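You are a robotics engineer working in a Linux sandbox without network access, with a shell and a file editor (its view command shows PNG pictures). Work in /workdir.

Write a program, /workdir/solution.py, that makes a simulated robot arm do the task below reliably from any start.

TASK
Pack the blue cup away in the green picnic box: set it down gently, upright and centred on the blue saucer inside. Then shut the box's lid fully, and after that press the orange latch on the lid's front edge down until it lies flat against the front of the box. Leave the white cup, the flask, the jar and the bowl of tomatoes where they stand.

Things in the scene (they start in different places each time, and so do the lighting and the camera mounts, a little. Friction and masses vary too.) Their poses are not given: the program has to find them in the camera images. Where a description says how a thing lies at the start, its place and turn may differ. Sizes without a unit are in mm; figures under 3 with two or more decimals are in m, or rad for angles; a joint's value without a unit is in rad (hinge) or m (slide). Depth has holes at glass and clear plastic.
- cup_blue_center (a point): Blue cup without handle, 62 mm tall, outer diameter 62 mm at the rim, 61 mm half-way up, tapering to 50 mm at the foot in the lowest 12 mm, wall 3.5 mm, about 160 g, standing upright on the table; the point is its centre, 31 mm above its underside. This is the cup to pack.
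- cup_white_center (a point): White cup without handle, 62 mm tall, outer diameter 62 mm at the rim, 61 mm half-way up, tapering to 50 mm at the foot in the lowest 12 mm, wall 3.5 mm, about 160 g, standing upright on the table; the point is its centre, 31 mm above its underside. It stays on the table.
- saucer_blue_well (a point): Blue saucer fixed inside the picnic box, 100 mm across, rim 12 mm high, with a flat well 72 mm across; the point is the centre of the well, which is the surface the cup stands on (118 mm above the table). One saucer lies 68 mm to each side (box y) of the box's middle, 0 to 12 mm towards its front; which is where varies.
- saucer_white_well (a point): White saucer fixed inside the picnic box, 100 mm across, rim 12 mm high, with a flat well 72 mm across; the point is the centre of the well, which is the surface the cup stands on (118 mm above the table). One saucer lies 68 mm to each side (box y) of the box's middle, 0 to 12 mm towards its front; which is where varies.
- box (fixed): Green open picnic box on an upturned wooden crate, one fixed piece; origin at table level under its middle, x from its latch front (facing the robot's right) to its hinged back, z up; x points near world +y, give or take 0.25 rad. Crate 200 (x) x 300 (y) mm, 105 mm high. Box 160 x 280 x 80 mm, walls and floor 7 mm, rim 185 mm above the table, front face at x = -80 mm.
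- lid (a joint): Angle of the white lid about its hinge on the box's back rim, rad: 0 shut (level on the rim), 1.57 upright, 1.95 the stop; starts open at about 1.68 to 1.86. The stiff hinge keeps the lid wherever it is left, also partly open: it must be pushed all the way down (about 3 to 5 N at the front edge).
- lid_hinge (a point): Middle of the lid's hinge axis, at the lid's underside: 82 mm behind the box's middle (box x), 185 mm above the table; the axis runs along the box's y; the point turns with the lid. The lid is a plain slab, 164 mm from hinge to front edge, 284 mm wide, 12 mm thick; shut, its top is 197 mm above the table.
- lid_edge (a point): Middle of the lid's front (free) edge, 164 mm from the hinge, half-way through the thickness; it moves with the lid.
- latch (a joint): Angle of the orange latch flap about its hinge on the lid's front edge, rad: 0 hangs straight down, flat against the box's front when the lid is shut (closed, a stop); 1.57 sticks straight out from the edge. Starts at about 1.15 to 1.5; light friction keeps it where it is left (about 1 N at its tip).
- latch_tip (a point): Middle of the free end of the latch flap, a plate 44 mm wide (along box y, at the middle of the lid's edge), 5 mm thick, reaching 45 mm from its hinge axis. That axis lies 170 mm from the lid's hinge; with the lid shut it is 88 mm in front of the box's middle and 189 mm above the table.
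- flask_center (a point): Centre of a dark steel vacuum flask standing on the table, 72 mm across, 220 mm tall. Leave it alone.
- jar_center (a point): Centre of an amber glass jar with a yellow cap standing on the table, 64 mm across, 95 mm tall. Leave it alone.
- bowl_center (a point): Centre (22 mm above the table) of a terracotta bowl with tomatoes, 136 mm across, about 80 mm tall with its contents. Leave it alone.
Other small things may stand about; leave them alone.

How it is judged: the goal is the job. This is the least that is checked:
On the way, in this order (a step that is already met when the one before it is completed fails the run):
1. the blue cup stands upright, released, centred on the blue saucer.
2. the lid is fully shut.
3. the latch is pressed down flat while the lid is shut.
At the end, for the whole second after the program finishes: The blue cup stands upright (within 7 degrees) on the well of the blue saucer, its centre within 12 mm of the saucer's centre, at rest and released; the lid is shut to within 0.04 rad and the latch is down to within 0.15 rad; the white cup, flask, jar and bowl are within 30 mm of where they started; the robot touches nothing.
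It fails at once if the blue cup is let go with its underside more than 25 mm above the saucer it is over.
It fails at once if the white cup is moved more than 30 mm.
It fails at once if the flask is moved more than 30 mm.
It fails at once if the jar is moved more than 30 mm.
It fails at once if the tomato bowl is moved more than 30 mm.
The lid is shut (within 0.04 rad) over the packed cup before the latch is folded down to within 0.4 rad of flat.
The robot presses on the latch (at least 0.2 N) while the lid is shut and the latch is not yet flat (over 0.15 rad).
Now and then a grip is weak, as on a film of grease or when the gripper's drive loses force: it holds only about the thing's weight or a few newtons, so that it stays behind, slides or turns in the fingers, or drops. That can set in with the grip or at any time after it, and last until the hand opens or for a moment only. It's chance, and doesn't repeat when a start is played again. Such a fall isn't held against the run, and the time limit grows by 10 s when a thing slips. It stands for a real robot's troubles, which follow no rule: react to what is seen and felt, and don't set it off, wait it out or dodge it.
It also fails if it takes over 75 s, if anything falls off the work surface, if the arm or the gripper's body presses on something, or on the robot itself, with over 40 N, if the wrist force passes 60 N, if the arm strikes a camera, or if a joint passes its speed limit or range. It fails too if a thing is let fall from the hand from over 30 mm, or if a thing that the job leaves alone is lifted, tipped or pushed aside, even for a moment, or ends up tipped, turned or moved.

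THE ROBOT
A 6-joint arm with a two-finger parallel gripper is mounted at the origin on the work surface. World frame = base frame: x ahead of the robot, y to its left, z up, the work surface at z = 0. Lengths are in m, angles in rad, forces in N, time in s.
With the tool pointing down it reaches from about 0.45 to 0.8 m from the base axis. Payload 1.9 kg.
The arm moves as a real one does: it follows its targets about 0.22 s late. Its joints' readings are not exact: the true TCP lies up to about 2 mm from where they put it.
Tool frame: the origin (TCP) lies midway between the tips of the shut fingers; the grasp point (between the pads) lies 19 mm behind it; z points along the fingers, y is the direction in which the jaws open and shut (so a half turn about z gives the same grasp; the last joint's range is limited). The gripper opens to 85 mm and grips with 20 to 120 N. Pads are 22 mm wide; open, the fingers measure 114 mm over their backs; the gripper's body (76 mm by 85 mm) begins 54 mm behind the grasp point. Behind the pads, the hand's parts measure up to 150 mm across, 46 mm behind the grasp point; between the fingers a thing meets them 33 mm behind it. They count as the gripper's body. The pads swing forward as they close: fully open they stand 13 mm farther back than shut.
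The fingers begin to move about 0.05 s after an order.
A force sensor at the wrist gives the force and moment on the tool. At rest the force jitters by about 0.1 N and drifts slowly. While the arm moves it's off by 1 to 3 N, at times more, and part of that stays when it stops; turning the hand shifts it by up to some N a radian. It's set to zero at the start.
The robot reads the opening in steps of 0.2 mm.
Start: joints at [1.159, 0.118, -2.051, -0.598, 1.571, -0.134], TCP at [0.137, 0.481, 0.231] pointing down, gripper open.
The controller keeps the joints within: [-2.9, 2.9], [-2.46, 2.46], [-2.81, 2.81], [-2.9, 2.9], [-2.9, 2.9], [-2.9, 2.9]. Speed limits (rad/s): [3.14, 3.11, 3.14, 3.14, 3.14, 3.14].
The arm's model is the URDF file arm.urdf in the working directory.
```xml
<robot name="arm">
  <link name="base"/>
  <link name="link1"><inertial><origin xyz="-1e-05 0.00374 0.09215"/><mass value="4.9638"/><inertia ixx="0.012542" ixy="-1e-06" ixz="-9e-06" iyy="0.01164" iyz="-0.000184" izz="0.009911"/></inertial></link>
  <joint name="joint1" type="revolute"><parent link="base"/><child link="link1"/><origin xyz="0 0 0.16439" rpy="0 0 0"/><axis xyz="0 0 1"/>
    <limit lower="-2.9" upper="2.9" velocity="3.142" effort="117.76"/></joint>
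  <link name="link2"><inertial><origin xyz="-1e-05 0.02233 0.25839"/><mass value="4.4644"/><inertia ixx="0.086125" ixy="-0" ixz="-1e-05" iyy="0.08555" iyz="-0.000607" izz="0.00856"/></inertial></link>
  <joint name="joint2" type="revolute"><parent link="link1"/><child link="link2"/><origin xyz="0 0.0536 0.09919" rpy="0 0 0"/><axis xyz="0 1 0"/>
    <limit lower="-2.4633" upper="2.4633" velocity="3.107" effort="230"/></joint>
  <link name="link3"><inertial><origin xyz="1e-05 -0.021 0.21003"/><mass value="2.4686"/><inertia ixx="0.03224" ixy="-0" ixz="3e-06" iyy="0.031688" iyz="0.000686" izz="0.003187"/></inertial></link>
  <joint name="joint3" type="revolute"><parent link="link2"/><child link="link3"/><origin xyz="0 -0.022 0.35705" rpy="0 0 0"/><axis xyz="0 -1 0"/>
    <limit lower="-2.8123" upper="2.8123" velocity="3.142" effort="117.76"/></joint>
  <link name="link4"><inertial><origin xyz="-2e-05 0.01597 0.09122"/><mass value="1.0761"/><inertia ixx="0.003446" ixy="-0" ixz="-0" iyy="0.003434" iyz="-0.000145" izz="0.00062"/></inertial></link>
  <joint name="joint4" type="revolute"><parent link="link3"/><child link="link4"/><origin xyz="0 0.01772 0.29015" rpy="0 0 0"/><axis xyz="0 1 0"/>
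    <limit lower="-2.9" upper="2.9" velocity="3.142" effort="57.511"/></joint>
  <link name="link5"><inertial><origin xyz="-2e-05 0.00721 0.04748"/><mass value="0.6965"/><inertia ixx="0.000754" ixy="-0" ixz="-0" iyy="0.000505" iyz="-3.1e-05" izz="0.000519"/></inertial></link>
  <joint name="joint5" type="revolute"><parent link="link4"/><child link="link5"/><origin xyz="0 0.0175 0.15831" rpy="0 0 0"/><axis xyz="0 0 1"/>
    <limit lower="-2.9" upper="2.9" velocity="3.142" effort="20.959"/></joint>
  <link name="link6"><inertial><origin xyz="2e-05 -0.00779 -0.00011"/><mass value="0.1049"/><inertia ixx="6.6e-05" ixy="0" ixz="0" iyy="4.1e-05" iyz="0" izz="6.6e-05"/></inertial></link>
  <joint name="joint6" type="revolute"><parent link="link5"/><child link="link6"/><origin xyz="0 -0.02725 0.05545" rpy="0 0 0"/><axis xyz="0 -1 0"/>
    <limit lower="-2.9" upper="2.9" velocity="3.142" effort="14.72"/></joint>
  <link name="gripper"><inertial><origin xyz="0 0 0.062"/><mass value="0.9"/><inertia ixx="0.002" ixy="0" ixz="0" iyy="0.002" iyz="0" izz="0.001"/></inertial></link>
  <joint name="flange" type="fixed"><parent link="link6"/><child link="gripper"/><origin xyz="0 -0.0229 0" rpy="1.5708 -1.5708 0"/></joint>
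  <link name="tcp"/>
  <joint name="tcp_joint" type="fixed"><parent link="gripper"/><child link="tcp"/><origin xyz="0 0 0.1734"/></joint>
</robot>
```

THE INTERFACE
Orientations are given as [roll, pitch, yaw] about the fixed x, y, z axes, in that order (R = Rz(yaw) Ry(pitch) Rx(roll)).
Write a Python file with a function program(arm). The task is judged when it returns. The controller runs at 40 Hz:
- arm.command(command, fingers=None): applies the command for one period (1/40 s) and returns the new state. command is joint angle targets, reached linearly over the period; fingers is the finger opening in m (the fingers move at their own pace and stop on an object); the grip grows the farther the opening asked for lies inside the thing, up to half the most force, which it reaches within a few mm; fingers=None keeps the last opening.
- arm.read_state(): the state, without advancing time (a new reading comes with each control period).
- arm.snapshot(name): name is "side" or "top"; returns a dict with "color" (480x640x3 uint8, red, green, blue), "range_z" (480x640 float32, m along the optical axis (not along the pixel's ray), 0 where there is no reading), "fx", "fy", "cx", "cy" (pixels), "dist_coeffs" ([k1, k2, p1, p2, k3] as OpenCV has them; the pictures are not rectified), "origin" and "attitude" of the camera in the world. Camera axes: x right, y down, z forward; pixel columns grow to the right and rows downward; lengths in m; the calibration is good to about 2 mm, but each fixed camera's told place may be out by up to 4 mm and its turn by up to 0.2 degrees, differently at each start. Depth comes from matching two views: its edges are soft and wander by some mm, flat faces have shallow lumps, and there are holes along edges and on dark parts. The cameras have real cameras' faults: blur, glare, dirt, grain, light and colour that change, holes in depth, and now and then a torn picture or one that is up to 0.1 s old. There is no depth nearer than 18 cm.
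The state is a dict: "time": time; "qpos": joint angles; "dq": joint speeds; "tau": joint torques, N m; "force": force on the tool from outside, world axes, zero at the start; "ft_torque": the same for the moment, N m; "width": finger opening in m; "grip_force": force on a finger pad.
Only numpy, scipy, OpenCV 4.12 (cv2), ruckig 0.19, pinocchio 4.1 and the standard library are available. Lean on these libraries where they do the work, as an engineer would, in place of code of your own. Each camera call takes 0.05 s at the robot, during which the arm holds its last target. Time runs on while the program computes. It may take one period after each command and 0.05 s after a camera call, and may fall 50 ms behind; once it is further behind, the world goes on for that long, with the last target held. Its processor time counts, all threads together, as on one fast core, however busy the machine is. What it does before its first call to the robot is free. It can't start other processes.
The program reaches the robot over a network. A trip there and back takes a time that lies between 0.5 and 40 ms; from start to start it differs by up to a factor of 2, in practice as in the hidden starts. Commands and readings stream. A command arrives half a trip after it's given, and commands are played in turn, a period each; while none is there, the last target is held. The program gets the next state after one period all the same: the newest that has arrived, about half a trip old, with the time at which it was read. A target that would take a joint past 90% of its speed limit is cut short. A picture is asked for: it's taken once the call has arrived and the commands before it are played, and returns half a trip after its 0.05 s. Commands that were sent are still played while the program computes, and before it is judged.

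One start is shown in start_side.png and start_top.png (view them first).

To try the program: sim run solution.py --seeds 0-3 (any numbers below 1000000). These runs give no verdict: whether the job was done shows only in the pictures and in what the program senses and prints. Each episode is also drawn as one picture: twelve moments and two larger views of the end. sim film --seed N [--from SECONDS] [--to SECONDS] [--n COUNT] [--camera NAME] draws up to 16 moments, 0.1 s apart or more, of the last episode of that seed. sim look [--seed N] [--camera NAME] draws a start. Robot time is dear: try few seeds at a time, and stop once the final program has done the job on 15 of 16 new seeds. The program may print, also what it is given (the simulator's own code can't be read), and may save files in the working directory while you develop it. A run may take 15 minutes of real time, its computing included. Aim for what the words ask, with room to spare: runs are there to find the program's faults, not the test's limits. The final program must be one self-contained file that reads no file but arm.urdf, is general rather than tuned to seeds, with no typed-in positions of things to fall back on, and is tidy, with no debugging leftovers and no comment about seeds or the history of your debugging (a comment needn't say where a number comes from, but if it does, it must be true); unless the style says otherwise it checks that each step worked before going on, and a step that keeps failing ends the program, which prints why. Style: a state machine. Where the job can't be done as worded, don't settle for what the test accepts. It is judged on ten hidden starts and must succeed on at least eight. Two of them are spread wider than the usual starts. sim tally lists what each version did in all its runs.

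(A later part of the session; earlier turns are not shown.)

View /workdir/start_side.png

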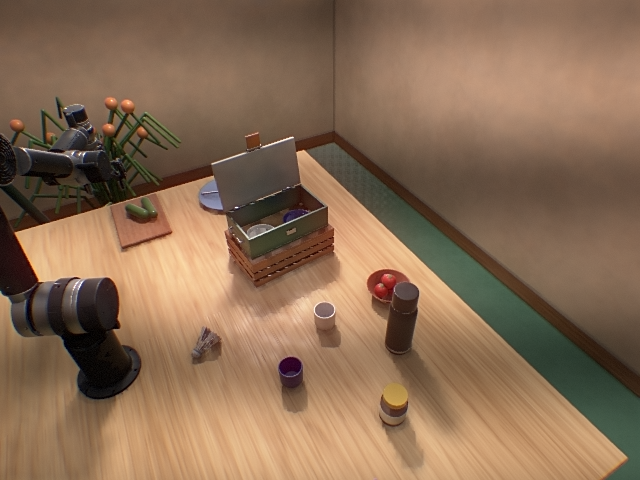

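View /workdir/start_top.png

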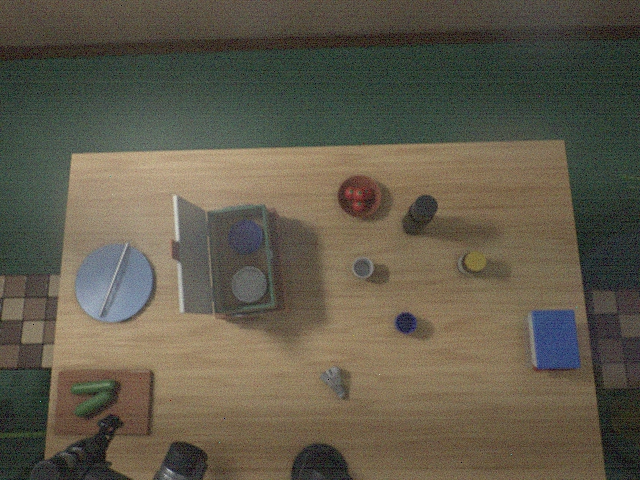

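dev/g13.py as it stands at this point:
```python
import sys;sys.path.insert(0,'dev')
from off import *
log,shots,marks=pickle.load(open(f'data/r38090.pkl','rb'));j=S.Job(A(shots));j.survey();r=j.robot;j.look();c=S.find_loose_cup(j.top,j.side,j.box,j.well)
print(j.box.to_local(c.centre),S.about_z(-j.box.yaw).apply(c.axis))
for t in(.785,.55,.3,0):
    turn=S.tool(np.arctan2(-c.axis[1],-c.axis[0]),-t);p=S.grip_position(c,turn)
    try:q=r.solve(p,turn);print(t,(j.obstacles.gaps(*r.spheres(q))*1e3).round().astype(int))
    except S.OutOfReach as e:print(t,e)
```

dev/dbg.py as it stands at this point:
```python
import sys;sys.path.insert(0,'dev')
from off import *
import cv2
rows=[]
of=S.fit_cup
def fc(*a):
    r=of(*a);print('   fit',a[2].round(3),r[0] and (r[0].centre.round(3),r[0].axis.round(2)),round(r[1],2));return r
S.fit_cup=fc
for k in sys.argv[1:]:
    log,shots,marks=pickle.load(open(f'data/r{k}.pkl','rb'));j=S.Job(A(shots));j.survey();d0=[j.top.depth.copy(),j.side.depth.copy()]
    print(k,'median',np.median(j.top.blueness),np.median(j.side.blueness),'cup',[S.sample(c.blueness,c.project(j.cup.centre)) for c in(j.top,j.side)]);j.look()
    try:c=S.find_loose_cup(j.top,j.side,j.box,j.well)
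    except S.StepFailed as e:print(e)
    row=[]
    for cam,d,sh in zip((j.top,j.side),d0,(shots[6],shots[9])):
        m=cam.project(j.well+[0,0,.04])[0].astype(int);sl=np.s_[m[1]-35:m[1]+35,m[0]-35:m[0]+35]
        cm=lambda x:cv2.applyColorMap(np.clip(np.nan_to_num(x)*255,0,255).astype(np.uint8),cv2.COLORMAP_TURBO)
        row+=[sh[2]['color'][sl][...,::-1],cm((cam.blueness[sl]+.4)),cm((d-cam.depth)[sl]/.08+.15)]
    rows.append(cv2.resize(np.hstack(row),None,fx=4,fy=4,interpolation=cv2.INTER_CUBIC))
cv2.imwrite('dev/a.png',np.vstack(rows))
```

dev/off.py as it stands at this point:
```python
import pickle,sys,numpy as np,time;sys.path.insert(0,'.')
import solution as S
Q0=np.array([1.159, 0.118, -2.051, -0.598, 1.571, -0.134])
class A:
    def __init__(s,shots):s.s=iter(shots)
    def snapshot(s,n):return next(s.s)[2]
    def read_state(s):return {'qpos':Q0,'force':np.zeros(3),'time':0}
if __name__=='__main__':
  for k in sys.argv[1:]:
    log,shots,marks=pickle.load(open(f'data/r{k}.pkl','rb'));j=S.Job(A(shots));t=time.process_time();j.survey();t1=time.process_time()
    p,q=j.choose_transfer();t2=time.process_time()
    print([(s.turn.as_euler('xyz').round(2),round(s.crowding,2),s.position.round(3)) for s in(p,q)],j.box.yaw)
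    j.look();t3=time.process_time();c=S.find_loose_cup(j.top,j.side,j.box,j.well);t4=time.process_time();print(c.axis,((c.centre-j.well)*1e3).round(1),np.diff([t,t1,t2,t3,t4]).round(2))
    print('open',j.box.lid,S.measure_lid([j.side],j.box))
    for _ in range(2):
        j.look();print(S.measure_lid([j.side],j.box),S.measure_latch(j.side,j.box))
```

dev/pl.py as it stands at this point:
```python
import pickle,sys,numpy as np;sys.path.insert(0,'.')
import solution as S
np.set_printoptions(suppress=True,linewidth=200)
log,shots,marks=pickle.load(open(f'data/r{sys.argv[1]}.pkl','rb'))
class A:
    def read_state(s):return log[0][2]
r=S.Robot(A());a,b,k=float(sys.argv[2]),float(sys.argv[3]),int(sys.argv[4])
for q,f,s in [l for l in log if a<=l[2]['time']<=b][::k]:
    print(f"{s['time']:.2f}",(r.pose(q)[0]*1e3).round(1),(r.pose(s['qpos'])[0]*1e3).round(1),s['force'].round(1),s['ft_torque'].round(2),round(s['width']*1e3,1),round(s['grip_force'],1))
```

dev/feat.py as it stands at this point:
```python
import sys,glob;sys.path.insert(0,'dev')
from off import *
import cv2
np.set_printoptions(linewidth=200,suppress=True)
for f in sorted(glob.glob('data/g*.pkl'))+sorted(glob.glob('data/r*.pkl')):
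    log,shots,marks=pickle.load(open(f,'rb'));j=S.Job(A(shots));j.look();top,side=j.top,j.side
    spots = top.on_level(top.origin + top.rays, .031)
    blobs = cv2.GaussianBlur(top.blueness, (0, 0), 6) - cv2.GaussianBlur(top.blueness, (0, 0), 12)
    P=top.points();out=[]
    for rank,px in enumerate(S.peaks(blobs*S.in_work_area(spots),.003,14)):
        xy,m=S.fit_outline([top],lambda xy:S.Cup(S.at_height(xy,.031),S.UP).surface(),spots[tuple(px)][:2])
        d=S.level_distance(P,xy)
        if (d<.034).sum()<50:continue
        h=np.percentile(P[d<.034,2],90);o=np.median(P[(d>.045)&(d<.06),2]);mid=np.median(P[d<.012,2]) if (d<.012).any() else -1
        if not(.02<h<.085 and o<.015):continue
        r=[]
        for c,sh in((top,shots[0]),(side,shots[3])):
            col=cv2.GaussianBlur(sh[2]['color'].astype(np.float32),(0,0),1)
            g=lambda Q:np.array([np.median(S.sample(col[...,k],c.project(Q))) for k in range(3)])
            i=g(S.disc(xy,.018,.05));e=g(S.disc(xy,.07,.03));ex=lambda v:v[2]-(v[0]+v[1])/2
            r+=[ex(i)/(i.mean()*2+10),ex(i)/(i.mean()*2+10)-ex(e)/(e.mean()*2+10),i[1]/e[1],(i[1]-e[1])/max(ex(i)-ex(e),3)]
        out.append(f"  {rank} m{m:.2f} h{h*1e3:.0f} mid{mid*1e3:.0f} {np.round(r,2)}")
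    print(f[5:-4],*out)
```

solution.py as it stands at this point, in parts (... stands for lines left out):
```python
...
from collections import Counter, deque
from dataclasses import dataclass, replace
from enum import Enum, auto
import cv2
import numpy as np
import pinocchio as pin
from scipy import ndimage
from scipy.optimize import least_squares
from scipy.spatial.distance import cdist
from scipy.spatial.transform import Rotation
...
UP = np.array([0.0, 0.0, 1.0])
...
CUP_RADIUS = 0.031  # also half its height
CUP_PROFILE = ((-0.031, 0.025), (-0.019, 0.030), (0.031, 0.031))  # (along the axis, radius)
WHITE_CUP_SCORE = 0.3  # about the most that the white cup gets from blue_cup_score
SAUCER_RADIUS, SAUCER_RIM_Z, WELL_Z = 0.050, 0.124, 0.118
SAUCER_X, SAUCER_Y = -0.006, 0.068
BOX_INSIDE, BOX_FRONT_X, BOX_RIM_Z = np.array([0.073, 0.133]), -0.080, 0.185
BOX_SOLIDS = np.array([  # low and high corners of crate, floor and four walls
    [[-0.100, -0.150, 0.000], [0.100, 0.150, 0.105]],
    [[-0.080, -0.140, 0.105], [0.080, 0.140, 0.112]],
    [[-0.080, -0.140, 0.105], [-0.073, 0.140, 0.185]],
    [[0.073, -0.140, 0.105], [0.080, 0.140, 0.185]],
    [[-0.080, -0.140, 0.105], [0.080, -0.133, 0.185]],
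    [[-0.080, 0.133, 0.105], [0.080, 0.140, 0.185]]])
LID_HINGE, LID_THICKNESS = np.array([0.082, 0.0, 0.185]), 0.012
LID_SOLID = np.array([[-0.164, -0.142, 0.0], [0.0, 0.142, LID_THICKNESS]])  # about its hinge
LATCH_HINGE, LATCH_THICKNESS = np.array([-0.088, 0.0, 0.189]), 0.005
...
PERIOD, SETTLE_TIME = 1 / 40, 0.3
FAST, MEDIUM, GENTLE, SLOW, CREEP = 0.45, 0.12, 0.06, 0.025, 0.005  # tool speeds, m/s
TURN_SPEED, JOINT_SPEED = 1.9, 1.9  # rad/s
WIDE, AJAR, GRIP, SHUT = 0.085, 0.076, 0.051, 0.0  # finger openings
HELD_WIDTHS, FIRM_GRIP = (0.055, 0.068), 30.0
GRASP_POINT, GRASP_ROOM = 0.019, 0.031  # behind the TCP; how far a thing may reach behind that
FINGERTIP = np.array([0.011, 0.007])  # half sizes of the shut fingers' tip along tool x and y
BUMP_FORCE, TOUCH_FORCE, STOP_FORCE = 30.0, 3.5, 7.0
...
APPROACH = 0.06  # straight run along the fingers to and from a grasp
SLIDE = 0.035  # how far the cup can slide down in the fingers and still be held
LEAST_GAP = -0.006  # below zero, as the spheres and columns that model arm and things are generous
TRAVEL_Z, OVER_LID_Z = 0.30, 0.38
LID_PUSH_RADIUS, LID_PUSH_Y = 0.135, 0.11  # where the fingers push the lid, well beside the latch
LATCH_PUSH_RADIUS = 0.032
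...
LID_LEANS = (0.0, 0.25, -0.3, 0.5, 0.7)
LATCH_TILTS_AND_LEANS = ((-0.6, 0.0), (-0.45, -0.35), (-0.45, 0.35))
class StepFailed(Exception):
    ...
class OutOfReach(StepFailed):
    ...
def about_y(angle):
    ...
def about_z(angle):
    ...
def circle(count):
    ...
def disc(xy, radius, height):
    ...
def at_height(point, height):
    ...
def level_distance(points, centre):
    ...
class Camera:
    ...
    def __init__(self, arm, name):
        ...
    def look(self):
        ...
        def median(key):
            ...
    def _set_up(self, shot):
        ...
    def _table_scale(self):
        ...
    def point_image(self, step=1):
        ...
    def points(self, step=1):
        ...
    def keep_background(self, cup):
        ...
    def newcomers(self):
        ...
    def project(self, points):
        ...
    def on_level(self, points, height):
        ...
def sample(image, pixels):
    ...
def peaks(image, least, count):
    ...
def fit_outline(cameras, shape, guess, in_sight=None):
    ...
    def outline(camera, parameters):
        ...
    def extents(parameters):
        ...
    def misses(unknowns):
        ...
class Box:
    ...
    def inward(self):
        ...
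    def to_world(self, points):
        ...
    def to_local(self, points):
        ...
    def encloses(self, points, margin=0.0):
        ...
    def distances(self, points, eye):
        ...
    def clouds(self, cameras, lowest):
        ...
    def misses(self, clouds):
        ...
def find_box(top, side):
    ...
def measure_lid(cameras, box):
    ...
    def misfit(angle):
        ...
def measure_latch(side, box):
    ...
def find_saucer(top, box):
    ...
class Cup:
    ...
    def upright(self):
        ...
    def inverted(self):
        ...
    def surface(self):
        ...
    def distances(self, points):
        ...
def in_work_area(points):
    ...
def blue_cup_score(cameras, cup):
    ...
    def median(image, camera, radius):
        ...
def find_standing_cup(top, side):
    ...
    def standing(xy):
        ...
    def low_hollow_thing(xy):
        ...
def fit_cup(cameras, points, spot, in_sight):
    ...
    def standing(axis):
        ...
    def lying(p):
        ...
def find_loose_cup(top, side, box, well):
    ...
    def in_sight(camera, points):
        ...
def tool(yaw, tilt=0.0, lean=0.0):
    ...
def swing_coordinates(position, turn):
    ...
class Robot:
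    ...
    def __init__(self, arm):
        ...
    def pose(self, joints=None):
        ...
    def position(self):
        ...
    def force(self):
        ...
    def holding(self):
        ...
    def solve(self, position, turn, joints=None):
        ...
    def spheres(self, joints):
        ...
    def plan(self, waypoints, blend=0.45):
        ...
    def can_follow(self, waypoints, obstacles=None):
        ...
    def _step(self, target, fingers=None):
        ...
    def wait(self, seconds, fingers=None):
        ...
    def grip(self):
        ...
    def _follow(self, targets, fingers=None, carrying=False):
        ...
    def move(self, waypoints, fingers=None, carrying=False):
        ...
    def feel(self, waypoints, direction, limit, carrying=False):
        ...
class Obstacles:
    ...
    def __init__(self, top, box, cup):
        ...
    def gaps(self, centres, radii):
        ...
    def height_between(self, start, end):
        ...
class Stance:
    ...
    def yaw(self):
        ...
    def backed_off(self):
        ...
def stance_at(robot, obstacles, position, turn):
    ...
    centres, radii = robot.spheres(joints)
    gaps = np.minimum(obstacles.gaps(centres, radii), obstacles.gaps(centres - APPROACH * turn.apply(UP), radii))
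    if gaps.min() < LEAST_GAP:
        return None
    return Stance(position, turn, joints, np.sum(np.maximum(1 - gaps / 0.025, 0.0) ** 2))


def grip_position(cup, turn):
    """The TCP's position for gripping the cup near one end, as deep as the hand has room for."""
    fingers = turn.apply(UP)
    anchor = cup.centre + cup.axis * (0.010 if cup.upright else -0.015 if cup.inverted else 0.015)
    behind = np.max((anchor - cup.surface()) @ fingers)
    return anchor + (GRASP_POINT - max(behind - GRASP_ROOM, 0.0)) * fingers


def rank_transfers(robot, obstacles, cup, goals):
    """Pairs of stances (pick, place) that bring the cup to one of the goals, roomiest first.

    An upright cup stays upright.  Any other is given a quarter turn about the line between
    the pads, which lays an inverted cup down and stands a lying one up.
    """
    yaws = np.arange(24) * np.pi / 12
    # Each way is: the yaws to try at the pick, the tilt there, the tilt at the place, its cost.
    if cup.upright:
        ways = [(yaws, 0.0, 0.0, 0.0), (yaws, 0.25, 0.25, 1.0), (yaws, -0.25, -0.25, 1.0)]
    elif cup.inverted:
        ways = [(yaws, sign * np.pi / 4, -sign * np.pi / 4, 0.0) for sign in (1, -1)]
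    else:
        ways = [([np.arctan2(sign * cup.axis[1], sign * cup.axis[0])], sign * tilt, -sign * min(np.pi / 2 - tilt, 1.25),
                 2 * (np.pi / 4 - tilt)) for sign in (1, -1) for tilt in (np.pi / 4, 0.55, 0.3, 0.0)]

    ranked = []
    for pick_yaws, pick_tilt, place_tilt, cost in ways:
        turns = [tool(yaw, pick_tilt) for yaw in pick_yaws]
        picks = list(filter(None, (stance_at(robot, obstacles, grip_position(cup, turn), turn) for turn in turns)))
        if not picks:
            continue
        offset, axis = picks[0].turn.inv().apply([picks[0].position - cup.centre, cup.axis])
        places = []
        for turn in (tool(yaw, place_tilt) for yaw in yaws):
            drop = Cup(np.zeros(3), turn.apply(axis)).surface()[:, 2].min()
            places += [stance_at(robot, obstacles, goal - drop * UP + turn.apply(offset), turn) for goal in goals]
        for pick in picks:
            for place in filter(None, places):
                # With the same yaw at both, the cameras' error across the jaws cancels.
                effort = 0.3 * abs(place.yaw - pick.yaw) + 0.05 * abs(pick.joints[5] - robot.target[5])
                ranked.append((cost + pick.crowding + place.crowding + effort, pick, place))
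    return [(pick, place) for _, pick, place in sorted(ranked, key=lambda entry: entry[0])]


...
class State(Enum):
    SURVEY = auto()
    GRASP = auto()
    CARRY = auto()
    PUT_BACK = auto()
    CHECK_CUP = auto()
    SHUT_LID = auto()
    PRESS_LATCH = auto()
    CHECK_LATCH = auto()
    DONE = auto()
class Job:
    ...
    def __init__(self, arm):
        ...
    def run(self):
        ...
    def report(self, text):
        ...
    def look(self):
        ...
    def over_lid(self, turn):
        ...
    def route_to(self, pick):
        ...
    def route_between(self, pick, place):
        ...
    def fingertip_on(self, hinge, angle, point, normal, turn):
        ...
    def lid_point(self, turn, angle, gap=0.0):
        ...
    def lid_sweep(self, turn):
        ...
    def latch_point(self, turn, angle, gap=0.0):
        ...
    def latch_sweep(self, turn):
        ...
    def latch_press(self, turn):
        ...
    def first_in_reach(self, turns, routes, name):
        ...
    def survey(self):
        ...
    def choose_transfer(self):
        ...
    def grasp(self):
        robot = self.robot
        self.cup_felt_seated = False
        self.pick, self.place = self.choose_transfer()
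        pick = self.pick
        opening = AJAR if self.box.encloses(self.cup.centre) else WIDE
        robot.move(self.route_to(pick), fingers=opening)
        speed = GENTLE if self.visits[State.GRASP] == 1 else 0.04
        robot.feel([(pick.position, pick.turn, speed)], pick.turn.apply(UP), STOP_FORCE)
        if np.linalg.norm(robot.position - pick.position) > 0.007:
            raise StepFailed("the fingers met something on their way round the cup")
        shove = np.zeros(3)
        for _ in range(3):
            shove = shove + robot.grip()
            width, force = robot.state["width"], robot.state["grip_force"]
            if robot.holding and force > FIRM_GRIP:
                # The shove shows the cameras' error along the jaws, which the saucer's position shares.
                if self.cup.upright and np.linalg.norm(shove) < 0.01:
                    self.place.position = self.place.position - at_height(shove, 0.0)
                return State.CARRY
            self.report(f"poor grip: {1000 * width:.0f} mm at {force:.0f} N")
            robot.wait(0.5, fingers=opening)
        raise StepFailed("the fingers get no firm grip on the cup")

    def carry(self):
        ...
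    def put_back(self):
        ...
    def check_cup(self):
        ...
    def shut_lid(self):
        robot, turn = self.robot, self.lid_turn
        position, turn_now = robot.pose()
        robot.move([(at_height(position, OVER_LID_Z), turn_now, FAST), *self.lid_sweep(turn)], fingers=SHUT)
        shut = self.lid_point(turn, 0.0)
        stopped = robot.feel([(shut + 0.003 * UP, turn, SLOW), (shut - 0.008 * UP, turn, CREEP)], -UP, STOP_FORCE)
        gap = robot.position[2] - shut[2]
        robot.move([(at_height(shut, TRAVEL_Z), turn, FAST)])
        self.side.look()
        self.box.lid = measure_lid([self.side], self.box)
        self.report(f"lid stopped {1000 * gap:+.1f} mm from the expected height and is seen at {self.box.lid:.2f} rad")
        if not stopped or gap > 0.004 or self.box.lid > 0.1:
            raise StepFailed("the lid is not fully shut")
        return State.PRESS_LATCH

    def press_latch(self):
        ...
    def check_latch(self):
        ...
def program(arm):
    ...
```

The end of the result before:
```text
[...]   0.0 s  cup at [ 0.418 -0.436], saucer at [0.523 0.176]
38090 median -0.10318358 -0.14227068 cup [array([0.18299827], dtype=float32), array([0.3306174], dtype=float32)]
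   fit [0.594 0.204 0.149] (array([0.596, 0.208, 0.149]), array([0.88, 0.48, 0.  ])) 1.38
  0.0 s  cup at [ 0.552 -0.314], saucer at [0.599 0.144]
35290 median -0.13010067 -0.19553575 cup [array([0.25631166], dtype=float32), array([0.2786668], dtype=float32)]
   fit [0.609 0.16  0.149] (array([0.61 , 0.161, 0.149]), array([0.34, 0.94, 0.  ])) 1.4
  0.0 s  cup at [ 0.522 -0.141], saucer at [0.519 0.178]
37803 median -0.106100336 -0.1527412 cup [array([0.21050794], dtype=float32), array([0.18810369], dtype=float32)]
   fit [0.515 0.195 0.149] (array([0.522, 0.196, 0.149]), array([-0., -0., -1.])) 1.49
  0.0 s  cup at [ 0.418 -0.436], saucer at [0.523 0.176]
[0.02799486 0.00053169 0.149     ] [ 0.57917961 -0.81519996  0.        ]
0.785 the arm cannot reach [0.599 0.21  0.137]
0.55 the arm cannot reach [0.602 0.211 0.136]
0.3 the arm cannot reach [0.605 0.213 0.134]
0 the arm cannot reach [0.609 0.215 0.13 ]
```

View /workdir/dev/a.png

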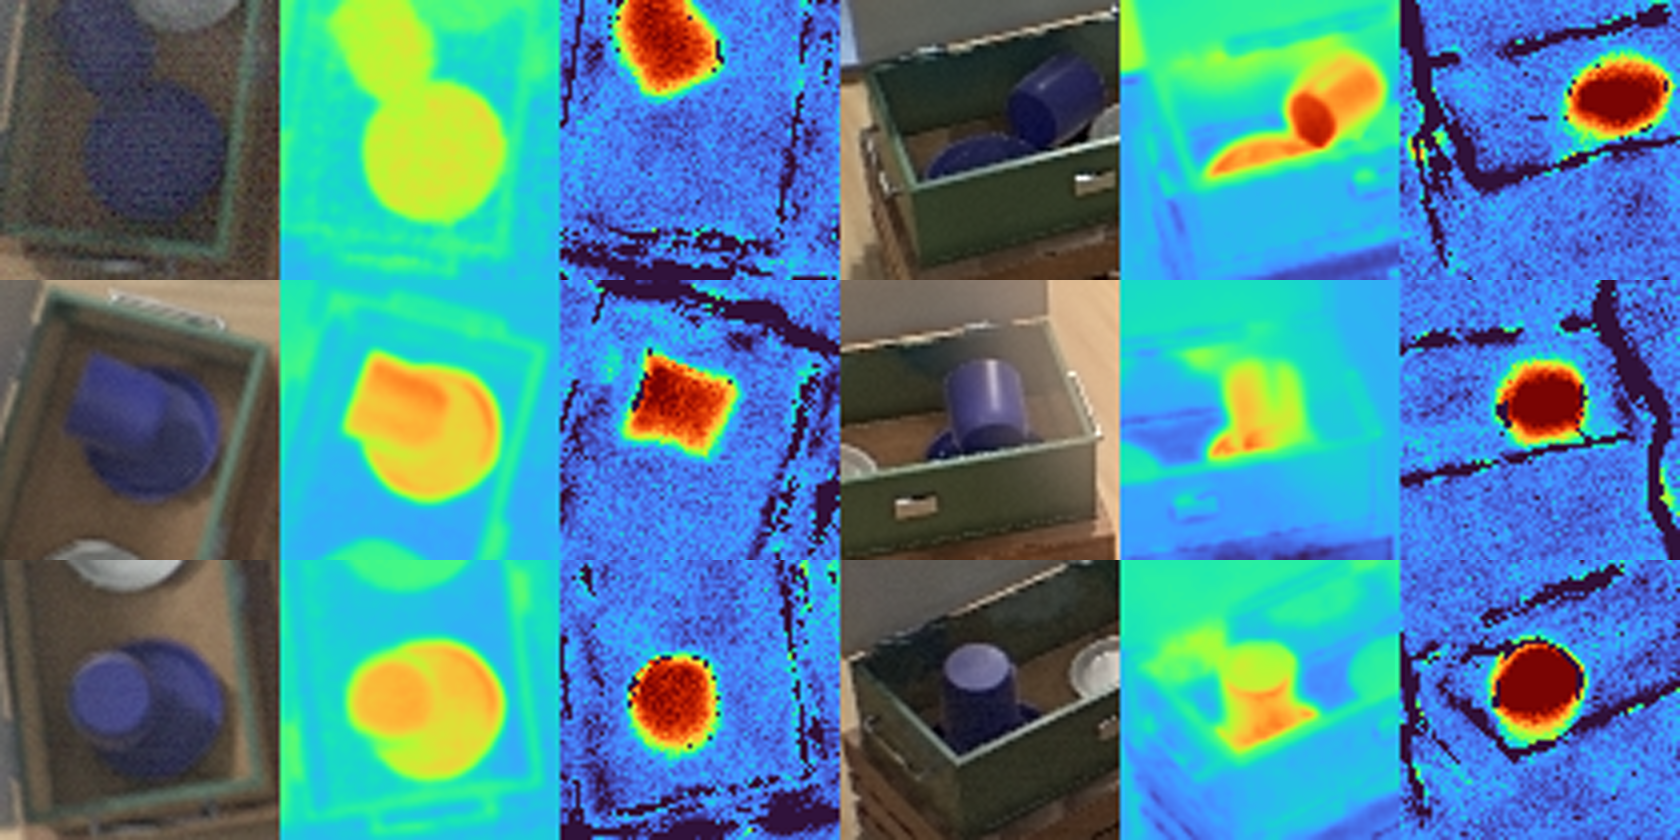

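```bash
cd /workdir; python3 - <<'E'
exec(open('dev/ed.py').read())
between("def grip_position","        if not picks:",'''def grip_position(cup, along, turn):
    """The TCP's position for gripping the cup this far along its axis, as deep as the hand has room for."""
    fingers = turn.apply(UP)
    anchor = cup.centre + along * cup.axis
    behind = np.max((anchor - cup.surface()) @ fingers)
    return anchor + (GRASP_POINT - max(behind - GRASP_ROOM, 0.0)) * fingers


def ways_to_move(cup, yaws):
    """Yield (yaws to try at the pick, grip along the axis, tilt at the pick, tilt at the place, cost).

    An upright cup stays upright.  Any other is given a quarter turn about the line between
    the pads, which lays an inverted cup down and stands a lying one up.  A lying cup whose
    mouth end is hemmed in is first moved into the open as it lies.
    """
    if cup.upright:
        yield yaws, 0.010, 0.0, 0.0, 0.0
    for sign in (1, -1):
        if cup.upright:
            yield yaws, 0.010, sign * 0.25, sign * 0.25, 1.0
        elif cup.inverted:
            yield yaws, -0.015, sign * np.pi / 4, -sign * np.pi / 4, 0.0
        else:
            heading = [np.arctan2(sign * cup.axis[1], sign * cup.axis[0])]
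            for tilt in (np.pi / 4, 0.55, 0.3, 0.0):
                yield heading, 0.015, sign * tilt, -sign * min(np.pi / 2 - tilt, 1.25), 2 * (np.pi / 4 - tilt)
            for tilt in (0.0, 0.3, 0.55):
                yield heading, -0.012, -sign * tilt, -sign * tilt, 10.0


def rank_transfers(robot, obstacles, cup, goals):
    """Pairs of stances (pick, place) that bring the cup to one of the goals, roomiest first."""
    yaws = np.arange(24) * np.pi / 12
    ranked = []
    for pick_yaws, along, pick_tilt, place_tilt, cost in ways_to_move(cup, yaws):
        turns = [tool(yaw, pick_tilt) for yaw in pick_yaws]
        picks = [stance_at(robot, obstacles, grip_position(cup, along, turn), turn) for turn in turns]
        picks = list(filter(None, picks))
''')
between("        speed = GENTLE if","        shove = np.zeros",'''        # A cup that has fallen is located less exactly, so the fingers feel their way to it.
        fingers = pick.turn.apply(UP)
        last_speed = GENTLE if self.visits[State.GRASP] == 1 else 0.015
        if robot.feel([(pick.position - 0.02 * fingers, pick.turn, GENTLE), (pick.position, pick.turn, last_speed)],
                      fingers, STOP_FORCE):
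            if np.linalg.norm(robot.position - pick.position) > 0.007:
                raise StepFailed("the fingers met something on their way round the cup")
            robot.move([(robot.position - 0.002 * fingers, pick.turn, SLOW)])
''')
rep("shut + 0.003 * UP","shut + 0.005 * UP")
save()
s=open('dev/g13.py').read()
s=s[:s.index("for t in")]+'''
r.target=r.plan(j.over_lid(j.lid_turn)[1:])[-1];j.cup=c
print([(s.turn.as_euler('xyz').round(2),s.crowding,s.position) for s in j.choose_transfer()])
'''
open('dev/g13.py','w').write(s)
E
python3 dev/g13.py; sim run dev/drop_0.15.py --seeds 13;  sim run dev/drop_0.08.py --seeds 16-17; python3 - <<'E'
import pickle,glob,numpy as np
for f in sorted(glob.glob('data/r*.pkl')):
    log=pickle.load(open(f,'rb'))[0];last=.085;ev=[];n=0
    for q,fi,s in log:
        if fi is not None:last=fi;n=0
        n+=1
        if .04<last<.052 and n>3 and s['width']>.056 and s['grip_force']<45:ev.append((round(s['time'],1),round(s['grip_force'])))
    if ev:print(f,ev[0],ev[len(ev)//2],ev[-1],len(ev))
E
```

```text
  0.0 s  cup at [ 0.418 -0.436], saucer at [0.523 0.176]
[0.02799486 0.00053169 0.149     ] [ 0.57917961 -0.81519996  0.        ]
[(array([ 3.14, -0.55,  0.5 ]), np.float64(1.8342096942286128), array([0.59431988, 0.20700544, 0.1330102 ])), (array([ 3.14, -0.55,  1.05]), np.float64(0.2792922198974722), array([ 0.41687526, -0.43829395,  0.0150102 ]))]
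seed 13: stopped at 75.00 s: out of time (75.0 s, 2.02 s of it while the program computed)
  peaks (forces smoothed over 0.04 s; joint_speed as a share of its limit): {'wrist_N': 16.84, 'joint_speed': 0.6}
  printed:
      0.0 s  cup at [ 0.418 -0.436], saucer at [0.523 0.176]
     10.5 s  CARRY failed: the cup slipped from the fingers
     13.6 s  cup is on its side, 80.6 mm from the saucer's centre
     25.5 s  cup let go +5.4 mm from the expected height
     29.3 s  cup is on its side, 623.8 mm from the saucer's centre
     42.6 s  cup let go +2.0 mm from the expected height
     46.3 s  cup is upright, 623.2 mm from the saucer's centre
     59.9 s  cup let go +0.4 mm from the expected height
     62.2 s  cup is upright, 3.7 mm from the saucer's centre
     69.6 s  lid stopped +0.3 mm from the expected height and is seen at 0.01 rad
     74.4 s  latch stopped +1.1 mm from the expected place
    log 38090 end 75.0
seed 13 drawn, picture: /workdir/pics/film_56_13.png
1 run
seed 16: ran (17.11 s, 1.91 s of it while the program computed)
  peaks (forces smoothed over 0.04 s; joint_speed as a share of its limit): {'wrist_N': 8.37, 'joint_speed': 0.6}
  printed:
      0.0 s  cup at [ 0.551 -0.222], saucer at [0.574 0.039]
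      9.3 s  CARRY failed: the cup slipped from the fingers
     12.4 s  cup is on its side, 30.8 mm from the saucer's centre
     12.4 s  GRASP failed: the hand has no room to take the cup and set it down
     12.4 s  cup is on its side, 31.6 mm from the saucer's centre
     12.4 s  GRASP failed: the hand has no room to take the cup and set it down
     12.4 s  cup is on its side, 31.8 mm from the saucer's centre
     12.4 s  GRASP failed: the hand has no room to take the cup and set it down
     12.4 s  cup is on its side, 29.4 mm from the saucer's centre
     12.4 s  GRASP failed: the hand has no room to take the cup and set it down
     12.4 s  cup is on its side, 30.8 mm from the saucer's centre
     12.4 s  GRASP failed: the hand has no room to take the cup and set it down
     12.4 s  cup is on its side, 31.4 mm from the saucer's centre
     12.4 s  giving up after 6 tries of GRASP; the last finding: cup is on its side, 31.4 mm from the saucer's centre
    log 35896 end 12.4
seed 17: ran (57.76 s, 1.63 s of it while the program computed)
  peaks (forces smoothed over 0.04 s; joint_speed as a share of its limit): {'wrist_N': 16.58, 'joint_speed': 0.6}
  printed:
      0.0 s  cup at [ 0.526 -0.155], saucer at [0.653 0.137]
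      9.3 s  CARRY failed: the cup slipped from the fingers
     12.3 s  cup is on its side, 18.0 mm from the saucer's centre
     24.3 s  cup let go +4.9 mm from the expected height
     27.9 s  cup is upright, 314.0 mm from the saucer's centre
     40.0 s  cup let go +0.8 mm from the expected height
     42.3 s  cup is upright, 6.5 mm from the saucer's centre
     49.8 s  lid stopped +0.3 mm from the expected height and is seen at -0.01 rad
     54.5 s  latch stopped +2.1 mm from the expected place
     56.2 s  lid is seen at -0.01 rad, the latch 12 mm proud of the front
     56.2 s  done: the cup is packed, the lid shut and the latch down
    log 38574 end 56.2
seed 16 drawn, picture: /workdir/pics/film_58_16.png
seed 17 drawn, picture: /workdir/pics/film_58_17.png
2 run
data/r35290.pkl (9.6, 0) (39.4, 12) (39.5, 10) 6
data/r35463.pkl (9.5, 0) (9.5, 0) (9.5, 0) 1
data/r35568.pkl (9.3, 0) (9.3, 0) (9.3, 0) 1
data/r35896.pkl (9.0, 0) (9.0, 0) (9.0, 0) 1
data/r36722.pkl (8.6, 0) (8.6, 0) (8.6, 0) 1
data/r37803.pkl (8.9, 0) (8.9, 0) (8.9, 0) 1
data/r37858.pkl (9.9, 0) (9.9, 0) (9.9, 0) 1
data/r38090.pkl (10.2, 0) (10.2, 0) (10.2, 0) 1
data/r38574.pkl (9.0, 0) (9.0, 0) (9.0, 0) 1
```

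```bash
cd /workdir; python3 dev/dbg.py 35896 38574; cat > dev/g16.py <<'E'
import sys;sys.path.insert(0,'dev')
from off import *
log,shots,marks=pickle.load(open(f'data/r35896.pkl','rb'));j=S.Job(A(shots));j.survey();r=j.robot;j.look();c=S.find_loose_cup(j.top,j.side,j.box,j.well)
print(j.box.to_local(c.centre),S.about_z(-j.box.yaw).apply(c.axis))
for h,al,t,_,_ in S.ways_to_move(c,[]):
    turn=S.tool(h[0],t);p=S.grip_position(c,al,turn)
    try:q=r.solve(p,turn);print(al,t,(j.obstacles.gaps(*r.spheres(q))*1e3).round().astype(int)[:12])
    except S.OutOfReach as e:pass
E
python3 dev/g16.py;python3 dev/pl.py 38574 32.5 34.2 2
```

View /workdir/dev/a.png

```text
  0.0 s  cup at [ 0.551 -0.222], saucer at [0.574 0.039]
35896 median -0.12253218 -0.1977459 cup [array([0.23567614], dtype=float32), array([0.4968872], dtype=float32)]
   fit [0.596 0.056 0.149] (array([0.598, 0.057, 0.149]), array([0.07, 1.  , 0.  ])) 1.36
  0.0 s  cup at [ 0.526 -0.155], saucer at [0.653 0.137]
38574 median -0.116138846 -0.1942125 cup [array([0.29291806], dtype=float32), array([0.27617452], dtype=float32)]
   fit [0.645 0.12  0.149] (array([0.646, 0.12 , 0.149]), array([-0.94,  0.35,  0.  ])) 1.26
  0.0 s  cup at [ 0.551 -0.222], saucer at [0.574 0.039]
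[ 0.01778885 -0.08906628  0.149     ] [0.99997044 0.00768825 0.        ]
0.015 0.7853981633974483 [ 31  17   1 -10  -9  -7 -10 -10 -41 -19  16  51]
0.015 0.55 [ 30  20   7   1  -8  -8  -8   0 -35 -42 -17   9]
0.015 0.3 [ 30  24  16  14  -8 -10  -7   6 -14 -22 -30 -20]
0.015 0.0 [30 30 28 28 -8 -8 -9  6 14 16 24 31]
-0.012 -0.0 [57 57 55 52 -7 -7 -8  6 25 42 51 56]
-0.012 -0.3 [ 56  61  55  44  -8 -10  -8   3  22  53  94 121]
-0.012 -0.55 [ 55  59  46  29  -9  -9  -9  -3   7  32  74 120]
0.015 -0.7853981633974483 [ -9  -7 -10 -10  31  17   1 -10 -41 -19  16  51]
0.015 -0.55 [ -8  -8  -8   0  30  20   7   1 -35 -42 -17   9]
0.015 -0.3 [ -8 -10  -7   6  30  24  16  14 -14 -22 -30 -20]
0.015 -0.0 [-8 -8 -9  6 30 30 28 28 14 16 24 31]
-0.012 0.0 [-7 -7 -8  6 57 57 55 52 25 42 51 56]
-0.012 0.3 [ -8 -10  -8   3  56  61  55  44  22  53  94 121]
-0.012 0.55 [ -9  -9  -9  -3  55  59  46  29   7  32  74 120]
32.50 [ 525.6 -150.1   31.4] [ 525.6 -150.    34.6] [-0.1  0.2  0.6] [-0.03 -0.    0.01] 85.0 0.0
32.55 [ 525.6 -150.1   30.6] [ 525.6 -150.    33.8] [0.  0.3 0.2] [-0.02  0.01  0.01] 85.0 0.0
32.60 [ 525.6 -150.1   29.9] [ 525.6 -150.    33. ] [0.1 0.2 0.2] [-0.01  0.02 -0.01] 85.0 0.0
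32.65 [ 525.6 -150.1   29.1] [ 525.5 -150.    32.2] [0.2 0.5 0.3] [-0.01  0.01  0.02] 85.0 0.0
32.70 [ 525.6 -150.1   28.4] [ 525.5 -150.    31.4] [0.1 0.  0.1] [-0.03  0.01  0.  ] 85.0 0.0
32.75 [ 525.6 -150.1   27.6] [ 525.4 -149.9   30.6] [-0.2  0.1  0.1] [-0.01 -0.    0.  ] 85.0 0.0
32.80 [ 525.6 -150.1   26.9] [ 525.4 -149.9   29.8] [0.3 0.1 0.3] [-0.01 -0.    0.01] 85.0 0.0
32.85 [ 525.6 -150.1   26.1] [ 525.4 -149.9   29.1] [0.3 0.  0.2] [-0.01  0.    0.01] 85.0 0.0
32.90 [ 525.6 -150.1   25.4] [ 525.3 -149.9   28.3] [-0.1  0.1  0.1] [-0.02  0.01  0.01] 85.0 0.0
32.95 [ 525.6 -150.1   24.6] [ 525.2 -149.8   27.5] [ 0.2 -0.   0.2] [-0.    0.01  0.  ] 85.0 0.0
33.00 [ 525.6 -150.1   23.9] [ 525.2 -149.8   26.7] [-0.1 -0.1  0.2] [-0.02 -0.01  0.01] 85.0 0.0
33.05 [ 525.6 -150.1   23.1] [ 525.2 -149.8   26. ] [ 0.1 -0.   0.3] [-0.03  0.    0.01] 85.0 0.0
33.10 [ 525.6 -150.    22.4] [ 525.1 -149.8   25.2] [0.2 0.  0.5] [-0.03 -0.    0.  ] 85.0 0.0
33.15 [ 525.6 -150.    22.1] [ 525.1 -149.8   24.3] [0.1 0.2 0.1] [-0.03 -0.    0.01] 85.0 0.0
33.20 [ 525.6 -150.    22. ] [ 525.  -149.8   23.6] [ 0.3 -0.   0.1] [-0.02  0.01  0.01] 85.0 0.0
33.25 [ 525.6 -150.    22. ] [ 524.9 -149.7   22.9] [0.3 0.1 0.1] [-0.01  0.01  0.01] 85.0 0.0
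33.30 [ 525.6 -150.    22. ] [ 524.9 -149.7   22.4] [0.5 0.1 0.2] [-0.01 -0.   -0.  ] 85.0 0.0
33.35 [ 525.6 -150.    22. ] [ 524.8 -149.7   22. ] [-0.  -0.1  0.3] [-0.01 -0.01  0.01] 85.0 0.0
33.40 [ 525.6 -150.    22. ] [ 524.8 -149.7   21.8] [ 0.1 -0.1  0.2] [-0.01 -0.    0.01] 85.0 0.0
33.45 [ 525.6 -150.    22. ] [ 524.8 -149.7   21.7] [0.3 0.1 0.3] [-0.03 -0.01  0.01] 85.0 0.0
33.50 [ 525.6 -150.    22. ] [ 524.8 -149.7   21.7] [ 0.2 -0.1  0.2] [-0.01  0.01  0.01] 85.0 0.0
33.55 [ 525.6 -150.    22. ] [ 524.9 -149.7   21.7] [0.2 0.2 0.3] [-0.02 -0.01  0.01] 85.0 0.0
33.60 [ 525.6 -150.    22. ] [ 524.9 -149.7   21.7] [-0.  -0.1  0.4] [-0.    0.    0.01] 85.0 0.0
33.65 [ 525.6 -150.    22. ] [ 524.9 -149.7   21.6] [-0.1  0.   0.3] [-0.02  0.01  0.  ] 82.7 0.0
33.70 [ 525.6 -150.    22. ] [ 525.1 -149.8   21.7] [0.1 0.1 0.2] [-0.02  0.01  0.  ] 80.0 0.0
33.75 [ 525.6 -150.    22. ] [ 525.2 -149.8   21.8] [0.3 0.2 0.3] [-0.   -0.01  0.01] 77.5 0.0
33.80 [ 525.6 -150.    22. ] [ 525.4 -149.9   21.9] [0.2 0.1 0.1] [-0.01  0.01  0.01] 74.9 0.0
33.85 [ 525.6 -150.    22. ] [ 525.4 -149.9   21.9] [0.4 0.2 0.2] [-0.01  0.    0.  ] 72.2 0.0
33.90 [ 525.6 -150.    22. ] [ 525.6 -150.    22.1] [0.2 0.1 0.4] [-0.01  0.02  0.01] 69.6 0.0
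33.95 [ 525.6 -150.    22. ] [ 525.7 -150.    22.2] [-0.  -0.2  0.5] [-0.02  0.02 -0.01] 67.1 0.0
34.00 [ 525.6 -150.    22. ] [ 525.7 -150.1   22.1] [-0.  -0.1  0.6] [-0.02  0.03  0.01] 64.4 0.0
34.05 [ 525.6 -150.    22. ] [ 525.7 -150.    22.1] [-0.8  0.7  2.7] [ 0.07  0.15 -0.01] 61.9 2.0
34.10 [ 525.6 -150.    22. ] [ 526.2 -150.3   22.6] [-1.1  0.8  7.6] [0.24 0.46 0.02] 60.4 62.9
34.15 [ 525.6 -150.    22. ] [ 526.3 -150.3   22.7] [-0.5  0.5  4.5] [0.12 0.29 0.01] 60.4 63.5
34.20 [ 525.6 -150.    22. ] [ 526.3 -150.3   22.7] [-0.7  0.5  4.4] [0.12 0.29 0.  ] 60.4 63.5
```

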